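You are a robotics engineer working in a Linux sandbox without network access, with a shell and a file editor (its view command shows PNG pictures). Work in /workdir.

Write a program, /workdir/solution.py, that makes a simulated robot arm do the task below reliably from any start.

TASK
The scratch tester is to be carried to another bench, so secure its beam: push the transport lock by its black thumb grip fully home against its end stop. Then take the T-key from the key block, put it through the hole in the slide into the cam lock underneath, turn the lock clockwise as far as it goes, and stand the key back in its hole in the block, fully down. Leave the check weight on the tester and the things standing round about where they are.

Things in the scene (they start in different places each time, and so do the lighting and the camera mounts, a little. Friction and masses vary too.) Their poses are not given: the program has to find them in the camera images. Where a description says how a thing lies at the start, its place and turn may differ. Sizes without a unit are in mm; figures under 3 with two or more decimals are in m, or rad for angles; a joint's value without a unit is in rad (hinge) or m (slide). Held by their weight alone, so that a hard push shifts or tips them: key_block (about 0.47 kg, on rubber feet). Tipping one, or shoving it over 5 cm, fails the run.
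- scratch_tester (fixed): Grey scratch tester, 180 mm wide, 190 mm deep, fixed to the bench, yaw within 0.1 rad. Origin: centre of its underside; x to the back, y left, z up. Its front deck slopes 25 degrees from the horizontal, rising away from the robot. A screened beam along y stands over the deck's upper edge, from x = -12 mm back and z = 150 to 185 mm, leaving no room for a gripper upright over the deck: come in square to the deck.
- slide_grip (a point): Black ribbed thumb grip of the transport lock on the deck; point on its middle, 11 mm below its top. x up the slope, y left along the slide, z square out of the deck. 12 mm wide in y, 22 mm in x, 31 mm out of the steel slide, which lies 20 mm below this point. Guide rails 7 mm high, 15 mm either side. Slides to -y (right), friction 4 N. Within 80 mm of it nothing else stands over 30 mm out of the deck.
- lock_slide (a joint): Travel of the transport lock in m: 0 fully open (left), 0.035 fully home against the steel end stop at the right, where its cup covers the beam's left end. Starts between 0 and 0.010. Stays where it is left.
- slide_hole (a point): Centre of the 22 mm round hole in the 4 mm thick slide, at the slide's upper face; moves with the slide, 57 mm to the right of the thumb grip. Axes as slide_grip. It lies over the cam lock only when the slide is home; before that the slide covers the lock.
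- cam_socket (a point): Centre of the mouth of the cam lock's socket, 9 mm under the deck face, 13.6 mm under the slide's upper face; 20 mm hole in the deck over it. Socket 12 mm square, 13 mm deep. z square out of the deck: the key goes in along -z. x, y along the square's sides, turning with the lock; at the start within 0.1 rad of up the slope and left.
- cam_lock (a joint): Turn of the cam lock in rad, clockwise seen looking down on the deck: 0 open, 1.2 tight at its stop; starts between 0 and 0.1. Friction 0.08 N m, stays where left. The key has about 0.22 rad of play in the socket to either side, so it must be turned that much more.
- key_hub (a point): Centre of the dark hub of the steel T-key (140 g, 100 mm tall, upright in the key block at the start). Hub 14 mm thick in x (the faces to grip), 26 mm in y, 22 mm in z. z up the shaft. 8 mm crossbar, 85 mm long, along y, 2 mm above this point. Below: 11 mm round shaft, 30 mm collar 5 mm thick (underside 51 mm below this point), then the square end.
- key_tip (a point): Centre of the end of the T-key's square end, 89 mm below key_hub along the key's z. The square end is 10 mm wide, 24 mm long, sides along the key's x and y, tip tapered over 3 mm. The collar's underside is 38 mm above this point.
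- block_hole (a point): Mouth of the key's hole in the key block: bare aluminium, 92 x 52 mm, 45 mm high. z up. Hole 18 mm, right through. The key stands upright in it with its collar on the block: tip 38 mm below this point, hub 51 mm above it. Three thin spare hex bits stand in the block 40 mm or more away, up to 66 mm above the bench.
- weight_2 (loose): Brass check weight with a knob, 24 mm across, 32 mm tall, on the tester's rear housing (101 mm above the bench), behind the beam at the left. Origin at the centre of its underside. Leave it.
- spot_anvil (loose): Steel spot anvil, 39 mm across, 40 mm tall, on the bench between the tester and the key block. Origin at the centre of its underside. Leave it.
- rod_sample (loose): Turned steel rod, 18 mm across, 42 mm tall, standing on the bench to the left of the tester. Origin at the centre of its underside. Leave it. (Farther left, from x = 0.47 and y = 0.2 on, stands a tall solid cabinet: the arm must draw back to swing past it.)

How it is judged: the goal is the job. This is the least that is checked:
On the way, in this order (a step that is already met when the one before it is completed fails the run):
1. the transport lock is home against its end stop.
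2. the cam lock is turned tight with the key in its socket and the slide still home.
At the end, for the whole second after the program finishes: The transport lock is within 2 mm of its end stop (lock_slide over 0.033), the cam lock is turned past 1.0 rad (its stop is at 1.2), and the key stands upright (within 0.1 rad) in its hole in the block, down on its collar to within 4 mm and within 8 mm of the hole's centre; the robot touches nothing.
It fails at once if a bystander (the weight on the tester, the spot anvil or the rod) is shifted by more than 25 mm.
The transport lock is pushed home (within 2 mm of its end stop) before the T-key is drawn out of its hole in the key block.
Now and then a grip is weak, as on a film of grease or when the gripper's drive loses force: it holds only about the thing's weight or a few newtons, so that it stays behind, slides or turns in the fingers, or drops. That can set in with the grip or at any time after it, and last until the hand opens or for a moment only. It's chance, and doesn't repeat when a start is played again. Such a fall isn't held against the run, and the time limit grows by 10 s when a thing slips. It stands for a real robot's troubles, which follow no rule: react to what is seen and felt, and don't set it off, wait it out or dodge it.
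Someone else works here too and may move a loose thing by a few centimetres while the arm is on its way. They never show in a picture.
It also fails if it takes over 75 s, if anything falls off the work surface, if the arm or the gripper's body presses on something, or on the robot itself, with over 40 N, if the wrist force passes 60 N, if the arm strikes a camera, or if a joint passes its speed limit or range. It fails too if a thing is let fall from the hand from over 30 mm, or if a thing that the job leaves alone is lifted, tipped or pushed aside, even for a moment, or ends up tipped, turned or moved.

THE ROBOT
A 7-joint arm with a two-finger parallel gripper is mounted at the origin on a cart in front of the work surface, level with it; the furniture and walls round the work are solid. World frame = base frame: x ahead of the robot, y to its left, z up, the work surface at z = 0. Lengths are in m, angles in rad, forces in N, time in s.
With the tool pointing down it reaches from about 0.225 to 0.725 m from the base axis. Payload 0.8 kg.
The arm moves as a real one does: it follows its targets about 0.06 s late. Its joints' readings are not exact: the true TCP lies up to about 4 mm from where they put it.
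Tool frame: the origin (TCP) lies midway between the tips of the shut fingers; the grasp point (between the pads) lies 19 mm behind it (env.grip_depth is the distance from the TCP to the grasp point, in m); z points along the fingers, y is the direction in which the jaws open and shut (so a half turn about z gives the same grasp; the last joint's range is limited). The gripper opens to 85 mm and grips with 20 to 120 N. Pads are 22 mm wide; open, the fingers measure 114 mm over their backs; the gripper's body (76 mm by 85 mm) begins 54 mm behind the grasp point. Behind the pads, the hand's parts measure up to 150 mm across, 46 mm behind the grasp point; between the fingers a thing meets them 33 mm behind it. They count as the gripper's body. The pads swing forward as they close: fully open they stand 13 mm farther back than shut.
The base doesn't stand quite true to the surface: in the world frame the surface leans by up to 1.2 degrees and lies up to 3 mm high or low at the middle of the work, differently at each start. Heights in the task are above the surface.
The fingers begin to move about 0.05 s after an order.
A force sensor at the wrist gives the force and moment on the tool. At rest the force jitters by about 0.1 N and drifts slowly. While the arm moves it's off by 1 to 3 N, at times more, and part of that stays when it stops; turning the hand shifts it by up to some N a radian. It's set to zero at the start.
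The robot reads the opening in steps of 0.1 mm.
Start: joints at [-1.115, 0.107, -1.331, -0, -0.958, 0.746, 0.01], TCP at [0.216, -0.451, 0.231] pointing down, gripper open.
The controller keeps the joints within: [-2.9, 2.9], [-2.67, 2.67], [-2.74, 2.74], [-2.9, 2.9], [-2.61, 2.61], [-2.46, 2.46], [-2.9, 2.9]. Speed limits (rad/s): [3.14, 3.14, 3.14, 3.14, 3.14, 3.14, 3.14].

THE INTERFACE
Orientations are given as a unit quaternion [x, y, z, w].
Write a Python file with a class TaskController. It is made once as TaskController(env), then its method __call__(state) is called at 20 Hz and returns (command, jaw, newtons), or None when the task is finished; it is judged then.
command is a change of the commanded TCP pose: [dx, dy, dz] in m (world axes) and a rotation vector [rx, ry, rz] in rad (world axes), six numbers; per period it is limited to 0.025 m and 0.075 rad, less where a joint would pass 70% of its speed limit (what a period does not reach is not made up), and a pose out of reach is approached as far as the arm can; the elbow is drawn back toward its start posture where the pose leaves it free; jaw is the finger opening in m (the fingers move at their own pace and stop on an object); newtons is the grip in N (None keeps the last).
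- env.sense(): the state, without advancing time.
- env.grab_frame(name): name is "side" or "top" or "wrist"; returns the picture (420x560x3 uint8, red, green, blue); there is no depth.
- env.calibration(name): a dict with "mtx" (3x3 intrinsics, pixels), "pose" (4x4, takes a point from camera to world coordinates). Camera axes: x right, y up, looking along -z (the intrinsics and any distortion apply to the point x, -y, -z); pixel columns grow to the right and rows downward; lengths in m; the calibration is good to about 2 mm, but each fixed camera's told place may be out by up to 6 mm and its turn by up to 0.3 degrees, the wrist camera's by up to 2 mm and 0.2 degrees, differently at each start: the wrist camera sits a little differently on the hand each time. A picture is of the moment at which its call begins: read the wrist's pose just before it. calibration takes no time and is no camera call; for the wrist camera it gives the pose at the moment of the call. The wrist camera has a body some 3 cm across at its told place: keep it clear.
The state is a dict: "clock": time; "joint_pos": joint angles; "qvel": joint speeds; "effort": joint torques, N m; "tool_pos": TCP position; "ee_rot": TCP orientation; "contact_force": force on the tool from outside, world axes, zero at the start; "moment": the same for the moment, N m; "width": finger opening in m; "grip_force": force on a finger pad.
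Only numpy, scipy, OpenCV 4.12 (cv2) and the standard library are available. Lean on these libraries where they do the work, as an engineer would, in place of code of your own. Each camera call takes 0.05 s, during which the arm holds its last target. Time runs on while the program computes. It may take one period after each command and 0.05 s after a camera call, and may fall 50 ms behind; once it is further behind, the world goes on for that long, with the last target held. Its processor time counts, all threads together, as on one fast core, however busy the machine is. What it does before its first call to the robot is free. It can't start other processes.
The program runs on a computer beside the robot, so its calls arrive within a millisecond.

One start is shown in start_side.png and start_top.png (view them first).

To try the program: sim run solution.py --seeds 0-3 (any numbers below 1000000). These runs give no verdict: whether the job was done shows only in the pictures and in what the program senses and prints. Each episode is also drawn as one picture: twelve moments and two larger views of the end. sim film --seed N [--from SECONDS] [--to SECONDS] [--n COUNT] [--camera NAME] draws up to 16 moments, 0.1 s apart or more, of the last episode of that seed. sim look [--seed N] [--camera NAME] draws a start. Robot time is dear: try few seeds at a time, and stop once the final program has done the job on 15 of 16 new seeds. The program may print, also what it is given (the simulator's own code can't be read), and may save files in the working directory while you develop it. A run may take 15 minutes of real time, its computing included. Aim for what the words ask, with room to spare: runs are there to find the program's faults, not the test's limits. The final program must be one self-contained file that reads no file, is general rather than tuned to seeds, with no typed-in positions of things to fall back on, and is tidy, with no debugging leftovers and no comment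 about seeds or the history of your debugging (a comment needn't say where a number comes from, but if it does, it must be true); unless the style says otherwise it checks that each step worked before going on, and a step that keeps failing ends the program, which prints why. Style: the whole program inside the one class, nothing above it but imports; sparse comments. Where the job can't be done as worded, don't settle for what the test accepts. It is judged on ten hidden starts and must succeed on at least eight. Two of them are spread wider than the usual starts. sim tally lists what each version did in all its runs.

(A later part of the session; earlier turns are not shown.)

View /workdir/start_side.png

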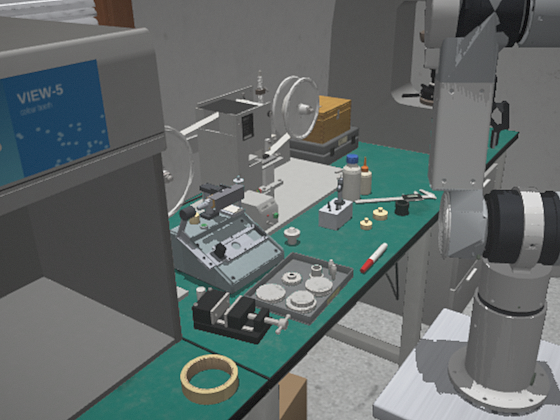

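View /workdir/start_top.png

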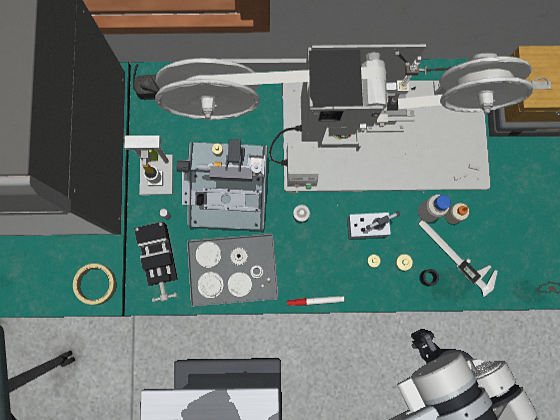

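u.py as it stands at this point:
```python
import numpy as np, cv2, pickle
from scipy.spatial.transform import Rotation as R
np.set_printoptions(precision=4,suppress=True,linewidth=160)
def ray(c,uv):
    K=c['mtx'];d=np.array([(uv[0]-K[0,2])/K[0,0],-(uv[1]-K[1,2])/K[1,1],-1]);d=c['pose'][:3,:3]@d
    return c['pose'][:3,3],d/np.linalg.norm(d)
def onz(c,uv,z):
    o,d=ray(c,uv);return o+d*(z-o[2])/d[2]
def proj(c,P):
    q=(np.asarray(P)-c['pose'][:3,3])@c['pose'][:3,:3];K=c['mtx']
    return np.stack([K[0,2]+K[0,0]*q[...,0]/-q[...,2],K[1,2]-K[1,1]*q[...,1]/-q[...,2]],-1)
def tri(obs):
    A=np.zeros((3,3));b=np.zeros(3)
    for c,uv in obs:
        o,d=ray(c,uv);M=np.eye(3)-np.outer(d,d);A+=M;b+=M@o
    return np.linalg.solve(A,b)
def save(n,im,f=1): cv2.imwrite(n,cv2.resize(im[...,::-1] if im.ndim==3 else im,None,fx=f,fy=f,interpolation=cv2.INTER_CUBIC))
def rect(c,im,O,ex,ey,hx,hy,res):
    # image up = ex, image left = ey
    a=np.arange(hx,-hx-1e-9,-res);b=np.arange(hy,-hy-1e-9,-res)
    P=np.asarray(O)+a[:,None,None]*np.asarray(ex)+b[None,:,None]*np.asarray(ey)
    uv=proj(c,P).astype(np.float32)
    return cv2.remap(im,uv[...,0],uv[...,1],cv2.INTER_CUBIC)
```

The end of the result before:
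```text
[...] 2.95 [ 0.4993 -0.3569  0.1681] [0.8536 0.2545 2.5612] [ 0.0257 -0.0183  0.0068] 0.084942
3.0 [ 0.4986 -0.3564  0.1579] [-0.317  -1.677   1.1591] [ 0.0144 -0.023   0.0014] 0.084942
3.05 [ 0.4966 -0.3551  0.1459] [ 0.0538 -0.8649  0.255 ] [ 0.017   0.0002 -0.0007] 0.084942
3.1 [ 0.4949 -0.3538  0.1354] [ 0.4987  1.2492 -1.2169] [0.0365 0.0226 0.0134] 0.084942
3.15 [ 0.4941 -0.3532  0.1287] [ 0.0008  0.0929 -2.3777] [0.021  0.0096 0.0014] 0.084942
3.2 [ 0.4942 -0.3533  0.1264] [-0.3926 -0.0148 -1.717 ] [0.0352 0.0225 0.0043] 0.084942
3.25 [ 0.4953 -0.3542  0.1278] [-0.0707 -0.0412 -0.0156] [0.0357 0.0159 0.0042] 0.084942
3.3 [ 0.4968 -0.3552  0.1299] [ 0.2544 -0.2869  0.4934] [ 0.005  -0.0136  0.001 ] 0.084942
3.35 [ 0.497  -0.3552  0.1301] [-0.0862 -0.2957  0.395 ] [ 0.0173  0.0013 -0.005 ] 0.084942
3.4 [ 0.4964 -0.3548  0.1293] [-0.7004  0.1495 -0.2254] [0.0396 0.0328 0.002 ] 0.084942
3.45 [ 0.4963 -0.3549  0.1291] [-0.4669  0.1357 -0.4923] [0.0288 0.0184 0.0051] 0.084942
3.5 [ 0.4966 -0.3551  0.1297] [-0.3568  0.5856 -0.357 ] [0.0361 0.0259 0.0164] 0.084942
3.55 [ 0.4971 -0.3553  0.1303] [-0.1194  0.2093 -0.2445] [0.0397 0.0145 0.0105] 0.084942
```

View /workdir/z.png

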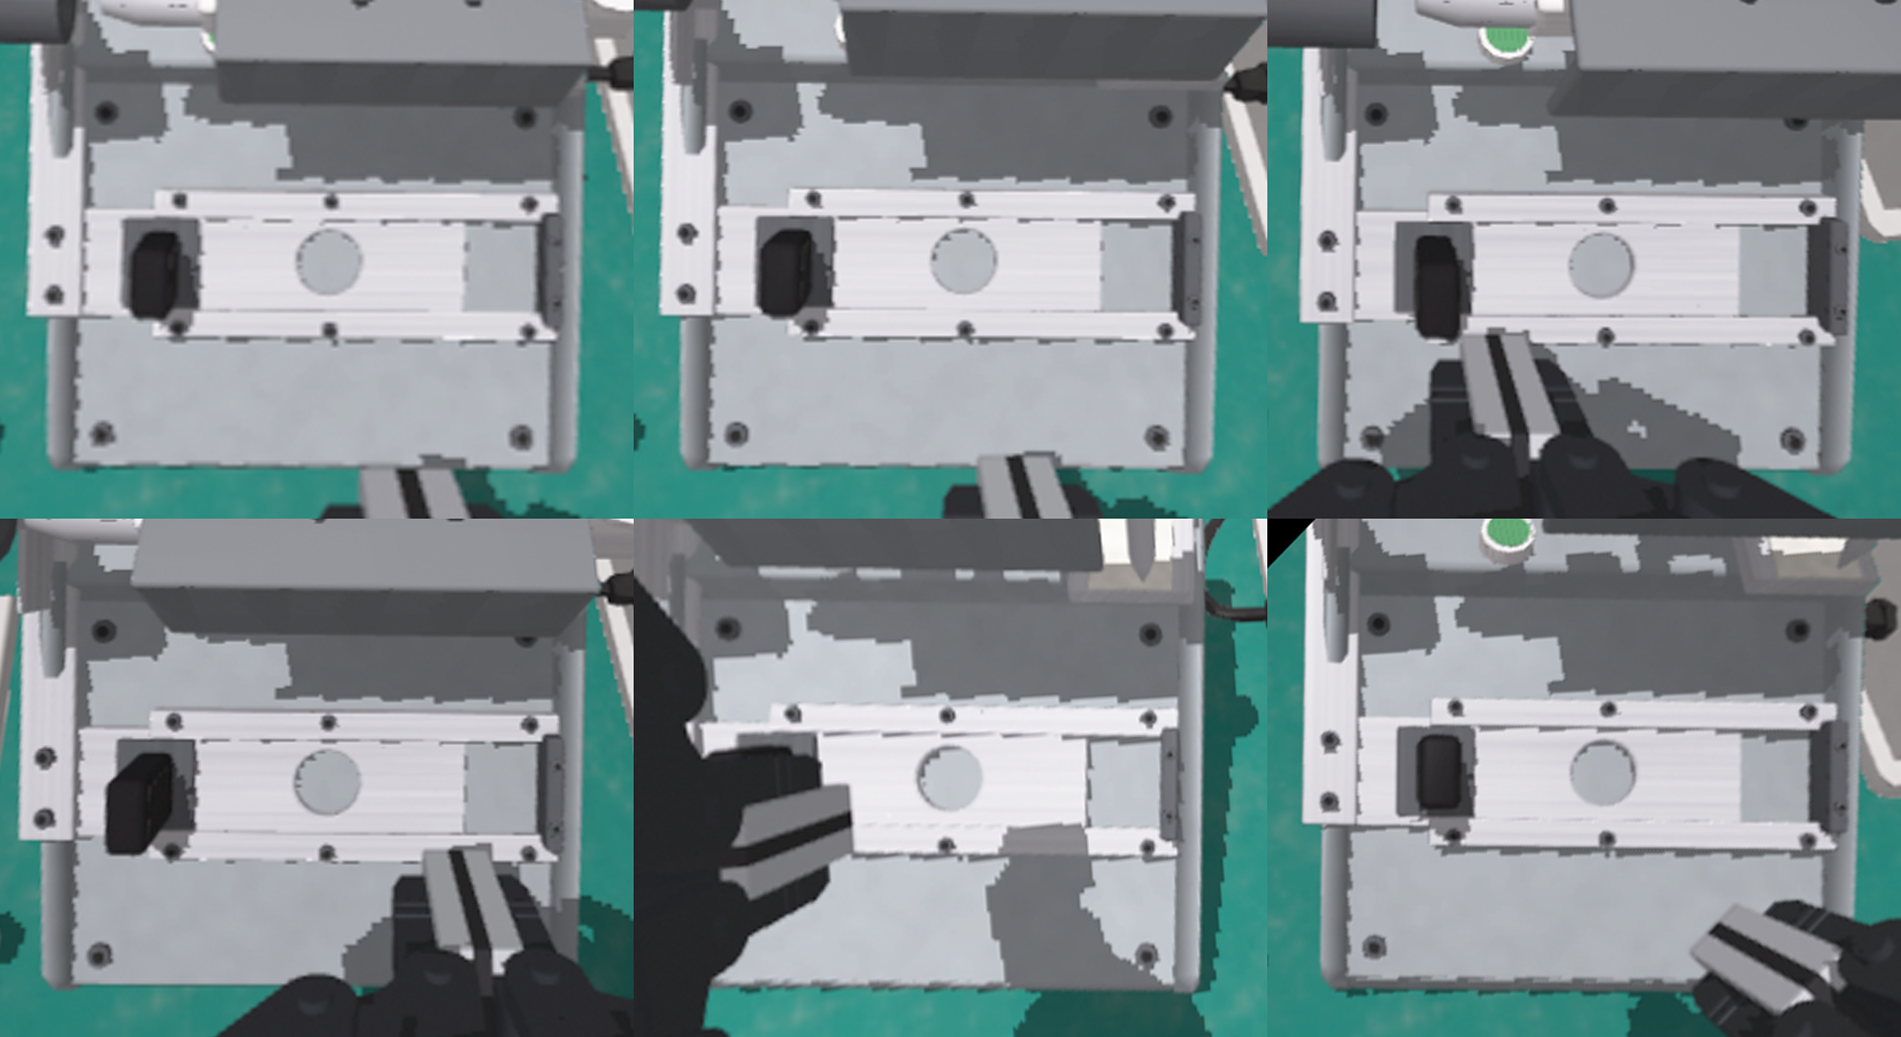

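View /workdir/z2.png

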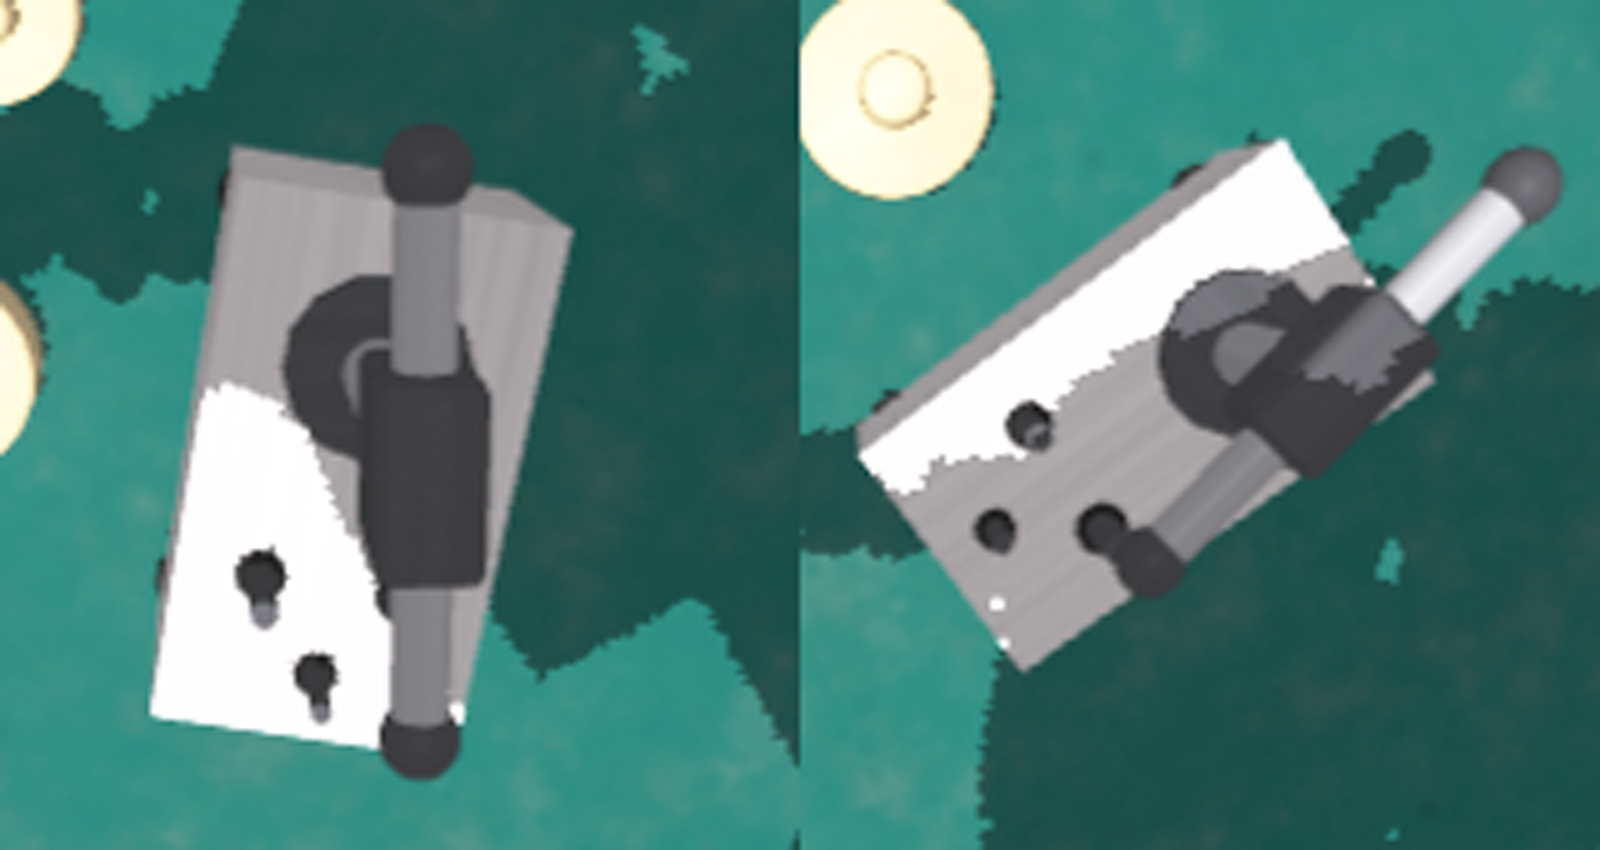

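```bash
cd /workdir; cat > m1.py <<'E'
from u import *
from scipy.optimize import least_squares
P,L=pickle.load(open('d/p1.pkl','rb'))
D=R.from_euler('z',-.1)*R.from_euler('y',-np.radians(25)); O=np.array([.61,-.052,.06]);M=D.as_matrix()
pts=[(106,112),(525,117),(102,434),(521,437),(180,200),(331,201),(529,203),(178,327),(329,329),(528,331),(55,235),(54,294)]
def dark(im,uv,r=3):
    g=cv2.GaussianBlur(im.mean(2).astype(np.float32),(0,0),1.3)
    x,y=np.round(uv).astype(int);w=g[y-r:y+r+1,x-r:x+r+1];j,i=np.unravel_index(w.argmin(),w.shape);x+=i-r;y+=j-r
    dx=(g[y,x-1]-g[y,x+1])/2/(g[y,x-1]+g[y,x+1]-2*g[y,x]);dy=(g[y-1,x]-g[y+1,x])/2/(g[y-1,x]+g[y+1,x]-2*g[y,x])
    return np.array([x+dx,y+dy])
X=[]
for k,(a,b) in enumerate(pts):
    q=O+M@[.09-b/1.15*.0004,.11-a/1.15*.0004,0]
    vs=[4,5,6,7,9]
    if k==1: vs=[4,5,8,9]
    if k==3: vs=[4,5,6,8,9]
    if k==2: vs=[4,5,7,9]
    for it in range(2):
        ob=[(P[v][2],dark(P[v][3],proj(P[v][2],q))) for v in vs];q=tri(ob)
    print(k,(q-O)@M*1000,np.round([np.linalg.norm(proj(c,q)-u) for c,u in ob],2));X.append(q)
# key
c2,c3=P[2][2],P[3][2]
def kp(a,b):
    ob=[(c2,((a[0]+.5)/5-.5+240,(a[1]+.5)/5-.5+130)),(c3,((b[0]-800+.5)/5-.5+270,(b[1]+.5)/5-.5+80))];q=tri(ob);print(q,[proj(c,q)-u for c,u in ob]);return q
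a=kp((428,167),(1525,186));b=kp((420,740),(1150,563));print(np.linalg.norm(a-b),(a+b)/2)
A=kp((573,232),(1435,378));B=kp((234,147),(1283,140));C=kp((151,715),(858,456))
for uv,c in (((261,575),c2),((315,675),c2)): print(onz(c,(uv[0]/5+240-.4,uv[1]/5+130-.4),.045))
for uv in ((1028,425),(995,527),(1100,527),(858,456),(1024,670),(1283,140),(1435,378),(1242,352)): print(onz(c3,((uv[0]-800)/5+270-.4,uv[1]/5+80-.4),.045))
E
python3 m1.py
```

```text
0 [51.6662 71.4143  8.3742] [0.27 0.4  0.77 0.6  0.69]
1 [ 49.668  -70.3165   9.0927] [0.47 0.41 0.8  0.23]
2 [-57.2243  72.651    8.6455] [0.37 0.45 0.35 0.43]
3 [-61.6245 -70.0287   4.455 ] [1.07 1.59 1.25 2.44 4.39]
4 [21.5876 47.2721  7.8262] [0.55 0.89 2.04 0.31 3.11]
5 [22.4928 -4.595  13.665 ] [0.25 0.46 0.84 0.46 0.6 ]
6 [ 18.1486 -75.1703   1.89  ] [1.81 2.17 2.66 1.7  4.89]
7 [-20.5116  46.4162  10.632 ] [0.59 0.52 2.3  1.05 2.18]
8 [-24.7973  -4.5378   3.9465] [0.72 1.32 2.52 1.01 2.59]
9 [-21.2513 -70.4776  13.0674] [0.42 0.29 0.77 0.54 0.7 ]
10 [12.236  86.7455 17.5587] [0.15 0.46 0.78 0.55 0.68]
11 [-7.7074 87.0639 17.2095] [0.12 0.56 0.74 0.47 0.66]
[ 0.5096 -0.4062  0.099 ] [array([0.3916, 0.14  ]), array([-0.1424, -0.3117])]
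[ 0.4793 -0.3392  0.0998] [array([0.2418, 0.0931]), array([-0.1084, -0.1897])]
0.07346395119703275 [ 0.4944 -0.3727  0.0994]
[ 0.4761 -0.4026  0.0481] [array([-0.1219, -0.0375]), array([0.0528, 0.0917])]
[ 0.526  -0.3932  0.037 ] [array([1.8044, 0.7969]), array([-0.5654, -1.6772])]
[ 0.5036 -0.302   0.0466] [array([0.1906, 0.0745]), array([-0.0826, -0.1704])]
[ 0.4966 -0.3318  0.045 ]
[ 0.481  -0.3188  0.045 ]
[ 0.4963 -0.3327  0.045 ]
[ 0.4811 -0.3202  0.045 ]
[ 0.4734 -0.3382  0.045 ]
[ 0.5032 -0.3019  0.045 ]
[ 0.453  -0.3151  0.045 ]
[ 0.525  -0.3911  0.045 ]
[ 0.4755 -0.4036  0.045 ]
[ 0.4935 -0.3729  0.045 ]
```

```bash
cd /workdir; cat > m2.py <<'E'
from u import *
P,L=pickle.load(open('d/p1.pkl','rb'))
D=R.from_euler('z',-.1)*R.from_euler('y',-np.radians(25)); O=np.array([.61,-.052,.06]);M=D.as_matrix()
pts=np.array([(51.6,71.4,8.5),(49.7,-70.3,8.5),(-57.2,72.6,8.5),(-59.5,-69,8.5),(23,45.5,13.3),(22.5,-4.6,13.3),(21.5,-71,13.3),(-20,46,13.3),(-20.5,-4,13.3),(-21.2,-70.5,13.3)])/1000
def dark(im,uv,r=2):
    g=cv2.GaussianBlur(im.mean(2).astype(np.float32),(0,0),1.2)
    x,y=np.round(uv).astype(int);w=g[y-r:y+r+1,x-r:x+r+1];j,i=np.unravel_index(w.argmin(),w.shape);x+=i-r;y+=j-r
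    dx=(g[y,x-1]-g[y,x+1])/2/(g[y,x-1]+g[y,x+1]-2*g[y,x]);dy=(g[y-1,x]-g[y+1,x])/2/(g[y-1,x]+g[y+1,x]-2*g[y,x])
    return np.array([x+dx,y+dy])
X=[]
for k,p in enumerate(pts):
    q=O+M@p
    vs=[4,5,6,7,9]
    if k==1: vs=[4,5,8,9]
    if k==3: vs=[4,5,6,8]
    if k==2: vs=[4,5,7,9]
    for it in range(2):
        ob=[(P[v][2],dark(P[v][3],proj(P[v][2],q))) for v in vs];q=tri(ob)
    print(k,(q-O)@M*1000,np.round([np.linalg.norm(proj(c,q)-u) for c,u in ob],2));X.append(q)
X=np.array(X)
ey=X[0]-X[1]+X[2]-X[3];ey/=np.linalg.norm(ey);ex=X[0]-X[2]+X[1]-X[3];ex-=ey*(ex@ey);ex/=np.linalg.norm(ex);M=np.c_[ex,ey,np.cross(ex,ey)]
print(R.from_matrix(M).as_euler('ZYX'))
O=X[:4].mean(0);O=O+ex*((X[4:].mean(0)-O)@ex);print(O);print((X-O)@M*1000)
im=rect(P[9][2],P[9][3],O+M[:,2]*.004,M[:,0],M[:,1],.04,.1,.000125).copy()
for y in range(0,1601,80): cv2.line(im,(y,0),(y,12 if y!=800 else 40),(255,0,0))
cv2.line(im,(0,320),(1600,320),(255,0,0))
save('z.png',im)
E
python3 m2.py
```

View /workdir/z.png

```text
0 [51.6705 71.4134  8.3984] [0.27 0.4  0.76 0.61 0.7 ]
1 [ 49.6638 -70.325    9.1478] [0.46 0.4  0.8  0.23]
2 [-57.2165  72.6606   8.7241] [0.39 0.45 0.37 0.45]
3 [-58.901  -69.1032   8.1277] [0.28 0.62 0.66 0.79]
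4 [23.0324 45.8584 14.5   ] [0.15 0.51 0.94 0.59 0.74]
5 [22.4903 -4.591  13.7753] [0.25 0.46 0.83 0.47 0.61]
6 [ 21.6119 -70.9384  12.976 ] [0.24 0.39 0.96 0.56 0.61]
7 [-19.1898  46.5974  12.7803] [0.52 0.67 1.61 0.57 0.91]
8 [-20.4357  -4.0775  13.8613] [0.33 0.44 0.79 0.58 0.75]
9 [-21.1681 -70.4423  13.2108] [0.36 0.29 0.79 0.53 0.69]
[-0.1144 -0.4395  0.0055]
[ 0.6076 -0.0507  0.0683]
[[ 49.5383  70.9669  -0.3367]
 [ 49.3791 -70.786    0.3367]
 [-59.3541  70.7963   0.3367]
 [-59.195  -70.9772  -0.3367]
 [ 21.2548  45.0379   5.8413]
 [ 21.3671  -5.4138   5.089 ]
 [ 21.35   -71.7666   4.2539]
 [-20.9786  45.2281   4.2565]
 [-21.5614  -5.4593   5.3121]
 [-21.4319 -71.8276   4.6254]]
```

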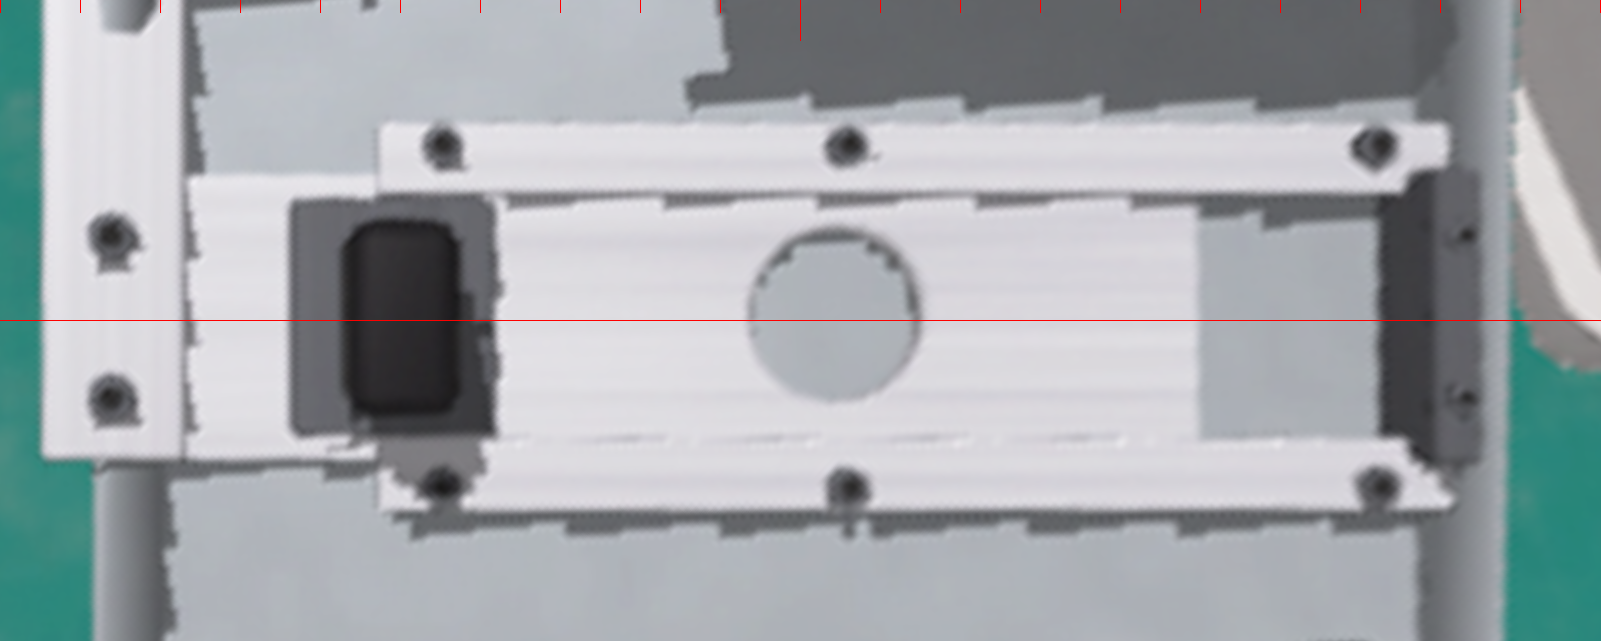

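```bash
cd /workdir; cat > p2.py <<'E'
import numpy as np, cv2, pickle, time
from scipy.spatial.transform import Rotation as R
class TaskController:
    def __init__(s, env): s.env=env; s.g=s.run(); s.jaw=.085; s.pics=[]; s.log=[]; s.N=60; s.tag=''; s.p=None
    def __call__(s, st):
        s.st=st; s.log.append((s.tag,None if s.p is None else s.p.copy(),st))
        try: return next(s.g), s.jaw, s.N
        except StopIteration:
            pickle.dump((s.pics,s.log),open('d/p2.pkl','wb')); return None
    def to(s,p,r):
        c=np.r_[p-s.p,(r*s.r.inv()).as_rotvec()]; s.p,s.r=np.array(p),r; return c
    def move(s,p,r,sync=False):
        p0,r0=s.p,s.r; dv=(r*r0.inv()).as_rotvec(); n=int(max(np.linalg.norm(p-p0)/.010,np.linalg.norm(dv)/.033,16))
        for i in range(1,n+1):
            t=i/n;b=t**3*(10-15*t+6*t*t); yield s.to(p0+(p-p0)*b,R.from_rotvec(dv*b)*r0)
        for i in range(5): yield np.zeros(6)
        print(round(s.st['clock'],2),'err',s.st['tool_pos']-p,(R.from_quat(s.st['ee_rot'])*r.inv()).as_rotvec(),s.st['contact_force'],s.st['moment'],s.st['width'],s.st['grip_force'])
        if sync: s.p=s.st['tool_pos'].copy(); s.r=R.from_quat(s.st['ee_rot'])
    def snap(s,n='wrist'):
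        s.pics.append((n,s.env.sense(),s.env.calibration(n),s.env.grab_frame(n)))
    def wait(s,n):
        for i in range(n): yield np.zeros(6)
    def run(s):
        np.set_printoptions(precision=4,suppress=True,linewidth=200)
        s.p=s.st['tool_pos'].copy(); s.r=R.from_quat(s.st['ee_rot'])
        down=lambda y:R.from_euler('z',y)*R.from_euler('x',np.pi)
        D=R.from_euler('ZYX',[-.114,-.4395,0.0]); O=np.array([.6076,-.0507,.0683]); at=lambda *q:O+D.apply(q)
        s.jaw=0
        yield from s.move(at(-.04,0,.14),D*down(0),True)
        yield from s.move(at(0,.075,.05),D*down(0)); s.snap()
        yield from s.move(at(0,.075,.017),D*down(0)); s.snap()
        s.tag='push'; f0=s.st['contact_force']; ey=D.apply([0,1,0])
        for i in range(90):
            yield s.to(s.p-ey*.001,s.r)
            if (s.st['contact_force']-f0)@ey>13: break
        yield from s.wait(10); s.snap(); s.tag=''
        yield from s.move(s.p+ey*.01,s.r)
        yield from s.move(at(-.04,-.03,.06),D*down(0)); s.snap()
        yield from s.move(at(-.07,-.047,.045),D*down(0)); s.snap()
        yield from s.move(at(-.04,-.03,.12),D*down(0)); s.snap()
        K=np.array([.4944,-.3727,0]); yaw=np.arctan2(-.067,.0303)
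        s.jaw=.05
        yield from s.move(K+[0,0,.17],down(yaw)); s.snap()
        yield from s.move(K+[0,0,.0975-.0187],down(yaw)); s.snap()
        s.tag='grip'; s.jaw=0; yield from s.wait(16); s.snap()
        s.tag='lift'
        yield from s.move(K+[0,0,.14],down(yaw)); s.snap(); s.tag=''
        yield from s.move(K+[0,0,.18],down(yaw)); s.snap()
        yield from s.move(at(0,-.03,.13),D*down(0)); s.snap()
        yield from s.move(at(0,-.03,.085),D*down(0)); s.snap()
        yield from s.move(at(-.02,-.03,.095),D*down(0)); s.snap()
        yield from s.move(at(0,-.03,.13),D*down(0))
        yield from s.move(K+[-.02,.03,.16],down(-1.5)); s.snap(); s.snap('top'); s.snap('side')
E
sim run p2.py --seeds 0; python3 -c "
from u import *
P,L=pickle.load(open('d/p2.pkl','rb'))
ims=[p[3] for p in P]
save('z.png',np.vstack([np.hstack(ims[:3]),np.hstack(ims[3:6])]),1.15)
save('z2.png',np.vstack([np.hstack(ims[6:9]),np.hstack(ims[9:12]),np.hstack(ims[12:15])]),1.15)
D=R.from_euler('ZYX',[-.114,-.4395,0.0]); O=np.array([.6076,-.0507,.0683])
for t,p,s in L:
  if t=='push': print(t,D.inv().apply(p-O)*1e3,D.inv().apply(s['tool_pos']-O)*1e3,D.inv().apply(s['contact_force']),s['width'])
  if t in('grip','lift'): print(t,s['tool_pos'],s['contact_force'],s['moment'],s['width'],s['grip_force'])
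"
```

View /workdir/z.png

View /workdir/z2.png

```text
seed 0: ran (26.8 s)
  peaks (forces smoothed over 0.04 s; joint_speed as a share of its limit): {'wrist_N': 31.4, 'joint_speed': 0.45}
  printed:
    2.75 err [ 0.0018 -0.0053  0.0058] [-0.0026 -0.015  -0.001 ] [-0.6391 -0.0659 -0.7483] [0.0377 0.3558 0.0081] 0.0 0.0
    3.8 err [ 0.0004  0.0006 -0.0004] [-0.0002  0.0001  0.0012] [-0.5494 -0.3131 -0.4817] [0.0318 0.3471 0.0035] 0.0 0.0
    4.9 err [ 0.0002  0.0002 -0.0001] [-0.0001  0.0001  0.0004] [-0.6056 -0.1084 -0.4695] [0.0441 0.3489 0.0133] 0.0 0.0
    8.35 err [-0.0009 -0.0011 -0.0004] [-0.0017  0.0027 -0.0006] [-0.8024 -0.4133  0.3225] [0.0351 0.3385 0.0119] 0.0 0.0
    9.4 err [0.0004 0.0001 0.0011] [-0.0005 -0.0014  0.0004] [-0.6808  0.1843 -0.0045] [0.0582 0.3474 0.0148] 0.0 0.0
    10.5 err [0.0003 0.0001 0.0002] [-0.0001 -0.0006  0.0002] [-0.444   0.0571 -0.1242] [0.0452 0.3493 0.012 ] 0.0 0.0
    11.6 err [-0.0002  0.0004  0.0001] [0.0001 0.0006 0.0005] [-0.8665  0.0753 -0.1535] [0.0436 0.3504 0.0083] 0.0 0.0
    13.55 err [-0.0001 -0.0002 -0.001 ] [ 0.0006  0.0011 -0.0003] [-0.4463  0.7271 -0.092 ] [0.0314 0.0134 0.0012] 0.049958999999999996 0.0
    14.65 err [-0.0002  0.0002 -0.0008] [0.0004 0.0008 0.0003] [-0.198  -0.0708 -0.5834] [ 0.0125  0.0125 -0.0011] 0.049958999999999996 0.0
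    16.6 err [0.0001 0.0002 0.0006] [-0.0003 -0.0005  0.0004] [ 0.0759  0.1936 -1.3435] [ 0.028  -0.0128  0.0033] 0.012987 62.312607765197754
    17.7 err [0.0002 0.0003 0.0004] [ 0.0001 -0.0006  0.0005] [-0.5234 -0.2783 -1.9281] [ 0.001   0.0176 -0.0006] 0.012987 62.29860305786133
    19.65 err [ 0.     -0.0003  0.001 ] [-0.0007 -0.001  -0.0001] [-0.6153  0.2252 -1.6087] [0.0654 0.5108 0.0086] 0.012987 62.23767399787903
    20.75 err [ 0.0002  0.0002 -0.0004] [0.     0.0005 0.0004] [-0.5715  0.0844 -2.0339] [0.0768 0.5014 0.0099] 0.012987 62.245835065841675
    21.85 err [0.0002 0.0003 0.0003] [-0.0001 -0.0006  0.0005] [-0.1132  0.3217 -1.8384] [0.0753 0.5021 0.013 ] 0.012987 62.245763540267944
    22.95 err [-0.      0.0003  0.0001] [0.0005 0.0002 0.0002] [-0.5896  0.4411 -1.6307] [0.0723 0.4875 0.01  ] 0.012987 62.24498391151428
    25.35 err [ 0.0005  0.0003 -0.0002] [-0.0002 -0.0004  0.0008] [-0.0461  0.1151 -1.7205] [ 0.0298 -0.0017  0.0064] 0.012987 62.289719581604004
seed 0 drawn, picture: /workdir/pics/film_3_0.png
1 run
push [-0. 74. 17.] [ 0.4394 75.2401 16.9392] [-0.7981  0.0056  0.0039] 0.0
push [-0. 73. 17.] [ 0.3208 74.6065 16.8119] [-0.9579  0.1912 -0.1346] 0.0
push [-0. 72. 17.] [ 0.5934 72.9387 16.776 ] [-1.5843 -0.3032 -0.3978] 0.0
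push [-0. 71. 17.] [ 1.0413 72.0408 17.0182] [-2.1161  1.4761 -0.2229] -0.0
push [-0. 70. 17.] [ 1.0802 72.0074 17.1136] [-1.5701  1.2091 -0.8336] -0.0
push [-0. 69. 17.] [ 1.0937 71.9594 17.1245] [-1.562   2.8908 -0.3383] -0.0
push [-0. 68. 17.] [ 1.0938 71.8148 17.1469] [-1.284   4.3859 -1.3273] -0.0
push [-0. 67. 17.] [ 1.0978 70.8198 17.1518] [-1.0793  4.6813 -1.4072] -0.0
push [-0. 66. 17.] [ 1.1088 69.3241 17.1233] [-1.5476  4.6172 -2.2604] -0.0
push [-0. 65. 17.] [ 1.1083 67.9173 17.0946] [-0.8979  3.9779 -1.7745] -0.0
push [-0. 64. 17.] [ 1.1266 66.6569 17.0738] [-1.0317  3.9361 -2.1536] -0.0
push [-0. 63. 17.] [ 1.1425 65.3857 17.0581] [-0.3893  4.4037 -2.0463] -0.0
push [-0. 62. 17.] [ 1.1465 64.1382 17.0389] [-0.7138  4.3002 -2.4759] -0.0
push [-0. 61. 17.] [ 1.1528 62.9465 17.0223] [-0.6791  4.3141 -2.559 ] -0.0
push [-0. 60. 17.] [ 1.1446 61.7957 17.0072] [-0.1503  4.0198 -3.2388] -0.0
push [-0. 59. 17.] [ 1.1665 60.6564 17.0005] [ 0.4309  4.0217 -3.6126] -0.0
push [-0. 58. 17.] [ 1.1652 59.5685 16.9887] [ 0.4057  4.4031 -4.095 ] -0.0
push [-0. 57. 17.] [ 1.1759 58.5093 16.9803] [ 0.4906  4.447  -4.5652] -0.0
push [-0. 56. 17.] [ 1.1851 57.4876 16.9725] [ 0.7719  3.9018 -4.2672] -0.0
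push [-0. 55. 17.] [ 1.1835 56.4721 16.954 ] [ 1.1175  4.2431 -4.7488] -0.0
push [-0. 54. 17.] [ 1.1833 55.4698 16.932 ] [ 1.1148  4.7136 -4.5964] -0.0
push [-0. 53. 17.] [ 1.1914 54.4481 16.9355] [ 0.5677  4.4714 -4.3161] -0.0
push [-0. 52. 17.] [ 1.1612 53.4345 17.008 ] [ 0.4338  4.9408 -4.2691] -0.0
push [-0. 51. 17.] [ 1.175  52.4364 17.0393] [ 0.4272  4.6097 -4.17  ] -0.0
push [-0. 50. 17.] [ 1.1727 51.434  17.0212] [ 0.6652  4.4009 -4.3306] -0.0
push [-0. 49. 17.] [ 1.182  50.4374 17.0082] [ 0.3581  4.1669 -4.3698] -0.0
push [-0. 48. 17.] [ 1.1948 49.4377 16.9945] [ 0.3419  4.1125 -4.4867] -0.0
push [-0. 47. 17.] [ 1.1952 48.4391 16.9839] [ 0.7293  4.5062 -4.401 ] -0.0
push [-0. 46. 17.] [ 1.1965 47.4358 16.964 ] [ 0.6479  4.3805 -4.9408] -0.0
push [-0. 45. 17.] [ 1.2292 46.6991 16.9741] [ 0.4632  6.2981 -4.2463] -0.0
push [-0. 44. 17.] [ 1.2114 46.6861 16.99  ] [ 0.4647  6.5223 -4.5147] -0.0
push [-0. 43. 17.] [ 1.2504 46.6412 17.0156] [ 0.2294  8.0812 -4.3891] -0.0
push [-0. 42. 17.] [ 1.247  46.6239 17.0354] [ 0.267   9.335  -4.6227] -0.0
push [-0. 41. 17.] [ 1.251  46.5878 17.0564] [ 0.2374 10.6872 -4.8237] -0.0
push [-0. 40. 17.] [ 1.2727 46.5682 17.0809] [ 0.3525 12.2055 -4.7043] -0.0
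push [-0. 39. 17.] [ 1.2722 46.5483 17.0989] [ 0.1401 13.4567 -4.7375] -0.0
push [-0. 39. 17.] [ 1.2651 46.5286 17.1079] [-0.1837 14.6109 -4.7697] -0.0
push [-0. 39. 17.] [ 1.2711 46.5453 17.1208] [ 0.0959 14.2451 -5.0186] -0.0
push [-0. 39. 17.] [ 1.258  46.5369 17.1199] [-0.1489 14.2387 -4.7809] -0.0
push [-0. 39. 17.] [ 1.2676 46.5372 17.1202] [-0.1241 14.3261 -4.8973] -0.0
push [-0. 39. 17.] [ 1.2739 46.5295 17.1222] [-0.164  14.492  -4.9621] -0.0
push [-0. 39. 17.] [ 1.262  46.5384 17.1234] [-0.063  14.2361 -4.9691] -0.0
push [-0. 39. 17.] [ 1.2577 46.5322 17.1192] [-0.1506 14.4204 -4.9773] -0.0
push [-0. 39. 17.] [ 1.2797 46.5336 17.1219] [-0.2321 14.3047 -5.0358] -0.0
push [-0. 39. 17.] [ 1.2716 46.5381 17.124 ] [-0.1637 14.3965 -5.0458] -0.0
push [-0. 39. 17.] [ 1.2688 46.5377 17.1194] [-0.2169 14.2924 -5.0413] -0.0
grip [ 0.4951 -0.373   0.079 ] [ 0.0244 -0.0732  0.2188] [ 0.005  -0.0096  0.0065] 0.049958999999999996 0.0
grip [ 0.4947 -0.3727  0.0784] [-0.0685  0.1461 -0.1016] [ 0.0169  0.0059 -0.0012] 0.044109 0.0
grip [ 0.4942 -0.3724  0.0779] [-0.2751  0.1404 -0.6589] [ 0.0181  0.0121 -0.    ] 0.036738 0.0
grip [ 0.4941 -0.3724  0.0783] [-0.3662 -0.0322 -0.3645] [0.021  0.0094 0.0038] 0.029249999999999998 0.0
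grip [ 0.4946 -0.3727  0.0787] [ 0.0246 -0.0255 -0.0178] [ 0.014  -0.0103  0.0043] 0.021762 0.0
grip [ 0.4947 -0.3726  0.0786] [0.2556 0.3421 0.1578] [ 0.0561 -0.0665  0.005 ] 0.014157 0.3858014987781644
grip [ 0.4946 -0.3727  0.0787] [-0.0383 -0.6033 -0.861 ] [-0.0631 -0.0224  0.004 ] 0.012987 62.23759889602661
grip [ 0.4946 -0.3726  0.0787] [0.1167 0.2063 1.2778] [ 0.0272 -0.0462  0.0043] 0.012987 62.58878946304321
grip [ 0.4946 -0.3726  0.0787] [-0.3913 -0.0215  0.9031] [-0.064   0.0063  0.0092] 0.012987 62.524166107177734
grip [ 0.4945 -0.3726  0.0787] [-0.0568 -0.2216  0.1114] [-0.0267 -0.0356 -0.0041] 0.012987 62.502018213272095
grip [ 0.4945 -0.3726  0.0787] [ 0.1092 -0.0161 -0.0214] [-0.026  -0.0473  0.006 ] 0.012987 62.496843338012695
grip [ 0.4945 -0.3725  0.0787] [ 0.0094 -0.2169 -0.3003] [-0.0433 -0.017  -0.002 ] 0.012987 62.49192953109741
grip [ 0.4944 -0.3724  0.0787] [ 0.0579 -0.2035 -0.2927] [-0.0137 -0.0302  0.0049] 0.012987 62.49206900596619
grip [ 0.4944 -0.3724  0.0787] [-0.0161 -0.1199 -0.4352] [-0.0282 -0.0255  0.0071] 0.012987 62.489672899246216
grip [ 0.4943 -0.3724  0.0787] [ 0.0609 -0.0106 -0.5373] [-0.0239 -0.0117  0.0026] 0.012987 62.485928535461426
grip [ 0.4943 -0.3724  0.0787] [-0.0173 -0.2053 -0.716 ] [-0.0097 -0.0096  0.0035] 0.012987 62.48395085334778
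lift [ 0.4943 -0.3723  0.0787] [-0.115  -0.3573 -0.8999] [-0.0129 -0.0076  0.0035] 0.012987 62.45392084121704
lift [ 0.4942 -0.3723  0.0787] [ 0.1653 -0.3558 -1.4314] [ 0.0012 -0.0102  0.0053] 0.012987 62.385334968566895
lift [ 0.494  -0.3722  0.0788] [-0.074   0.1527 -1.6556] [0.0225 0.0021 0.0048] 0.012987 62.34871745109558
lift [ 0.4938 -0.372   0.0795] [ 0.8137 -0.2635 -2.377 ] [-0.0104 -0.0374 -0.0011] 0.012987 62.318304777145386
lift [ 0.4931 -0.3714  0.0818] [-0.0731  0.7118 -2.8745] [0.0274 0.0279 0.0048] 0.012987 62.31366276741028
lift [ 0.4929 -0.3713  0.0864] [-0.4141  0.5093 -2.7253] [ 0.0405  0.0541 -0.0003] 0.012987 62.31314420700073
lift [ 0.4935 -0.3717  0.093 ] [ 0.3488  0.5403 -2.6938] [0.0204 0.0112 0.0035] 0.012987 62.312636375427246
lift [ 0.4944 -0.3724  0.1009] [ 0.2176  0.5793 -2.0449] [ 0.0085 -0.015   0.0002] 0.012987 62.311216592788696
lift [ 0.495  -0.3728  0.1092] [-0.2134  0.1326 -0.5993] [0.0093 0.0055 0.0013] 0.012987 62.31201767921448
lift [ 0.4952 -0.3731  0.1171] [ 0.1394 -0.6621 -1.18  ] [0.0173 0.0098 0.0056] 0.012987 62.311999797821045
lift [ 0.4954 -0.3731  0.1243] [ 0.4382  0.1473 -1.2231] [0.0247 0.006  0.0062] 0.012987 62.31252193450928
lift [ 0.4954 -0.3732  0.1304] [ 0.4904  0.2298 -1.7154] [0.0215 0.0162 0.0006] 0.012987 62.31232166290283
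lift [ 0.4954 -0.3732  0.1352] [-0.0155 -0.3523 -1.4521] [ 0.0127  0.0076 -0.0037] 0.012987 62.312597036361694
lift [ 0.4953 -0.3731  0.1386] [ 0.1518 -0.3174 -0.5775] [0.0183 0.0096 0.0009] 0.012987 62.312525510787964
lift [ 0.4952 -0.3731  0.1404] [-0.032  -0.1809 -1.0395] [0.0251 0.0127 0.0076] 0.012987 62.31294393539429
lift [ 0.495  -0.3728  0.1409] [-0.3868 -0.0431 -0.8537] [ 0.0179  0.0161 -0.003 ] 0.012987 62.31237530708313
lift [ 0.4946 -0.3725  0.1403] [-0.7428 -0.2353 -1.4255] [ 0.0132  0.0051 -0.0016] 0.012987 62.311413288116455
lift [ 0.4941 -0.3722  0.1399] [-0.4409  0.2163 -2.0538] [0.038  0.0215 0.0059] 0.012987 62.31018304824829
lift [ 0.4942 -0.3723  0.1401] [-0.0159  0.4379 -1.8247] [0.0396 0.0103 0.0005] 0.012987 62.310651540756226
lift [ 0.4946 -0.3726  0.1407] [ 0.1497  0.3077 -1.4153] [ 0.01   -0.0231 -0.0045] 0.012987 62.31257200241089
lift [ 0.4945 -0.3725  0.1406] [ 0.0759  0.1936 -1.3435] [ 0.028  -0.0128  0.0033] 0.012987 62.312607765197754
```

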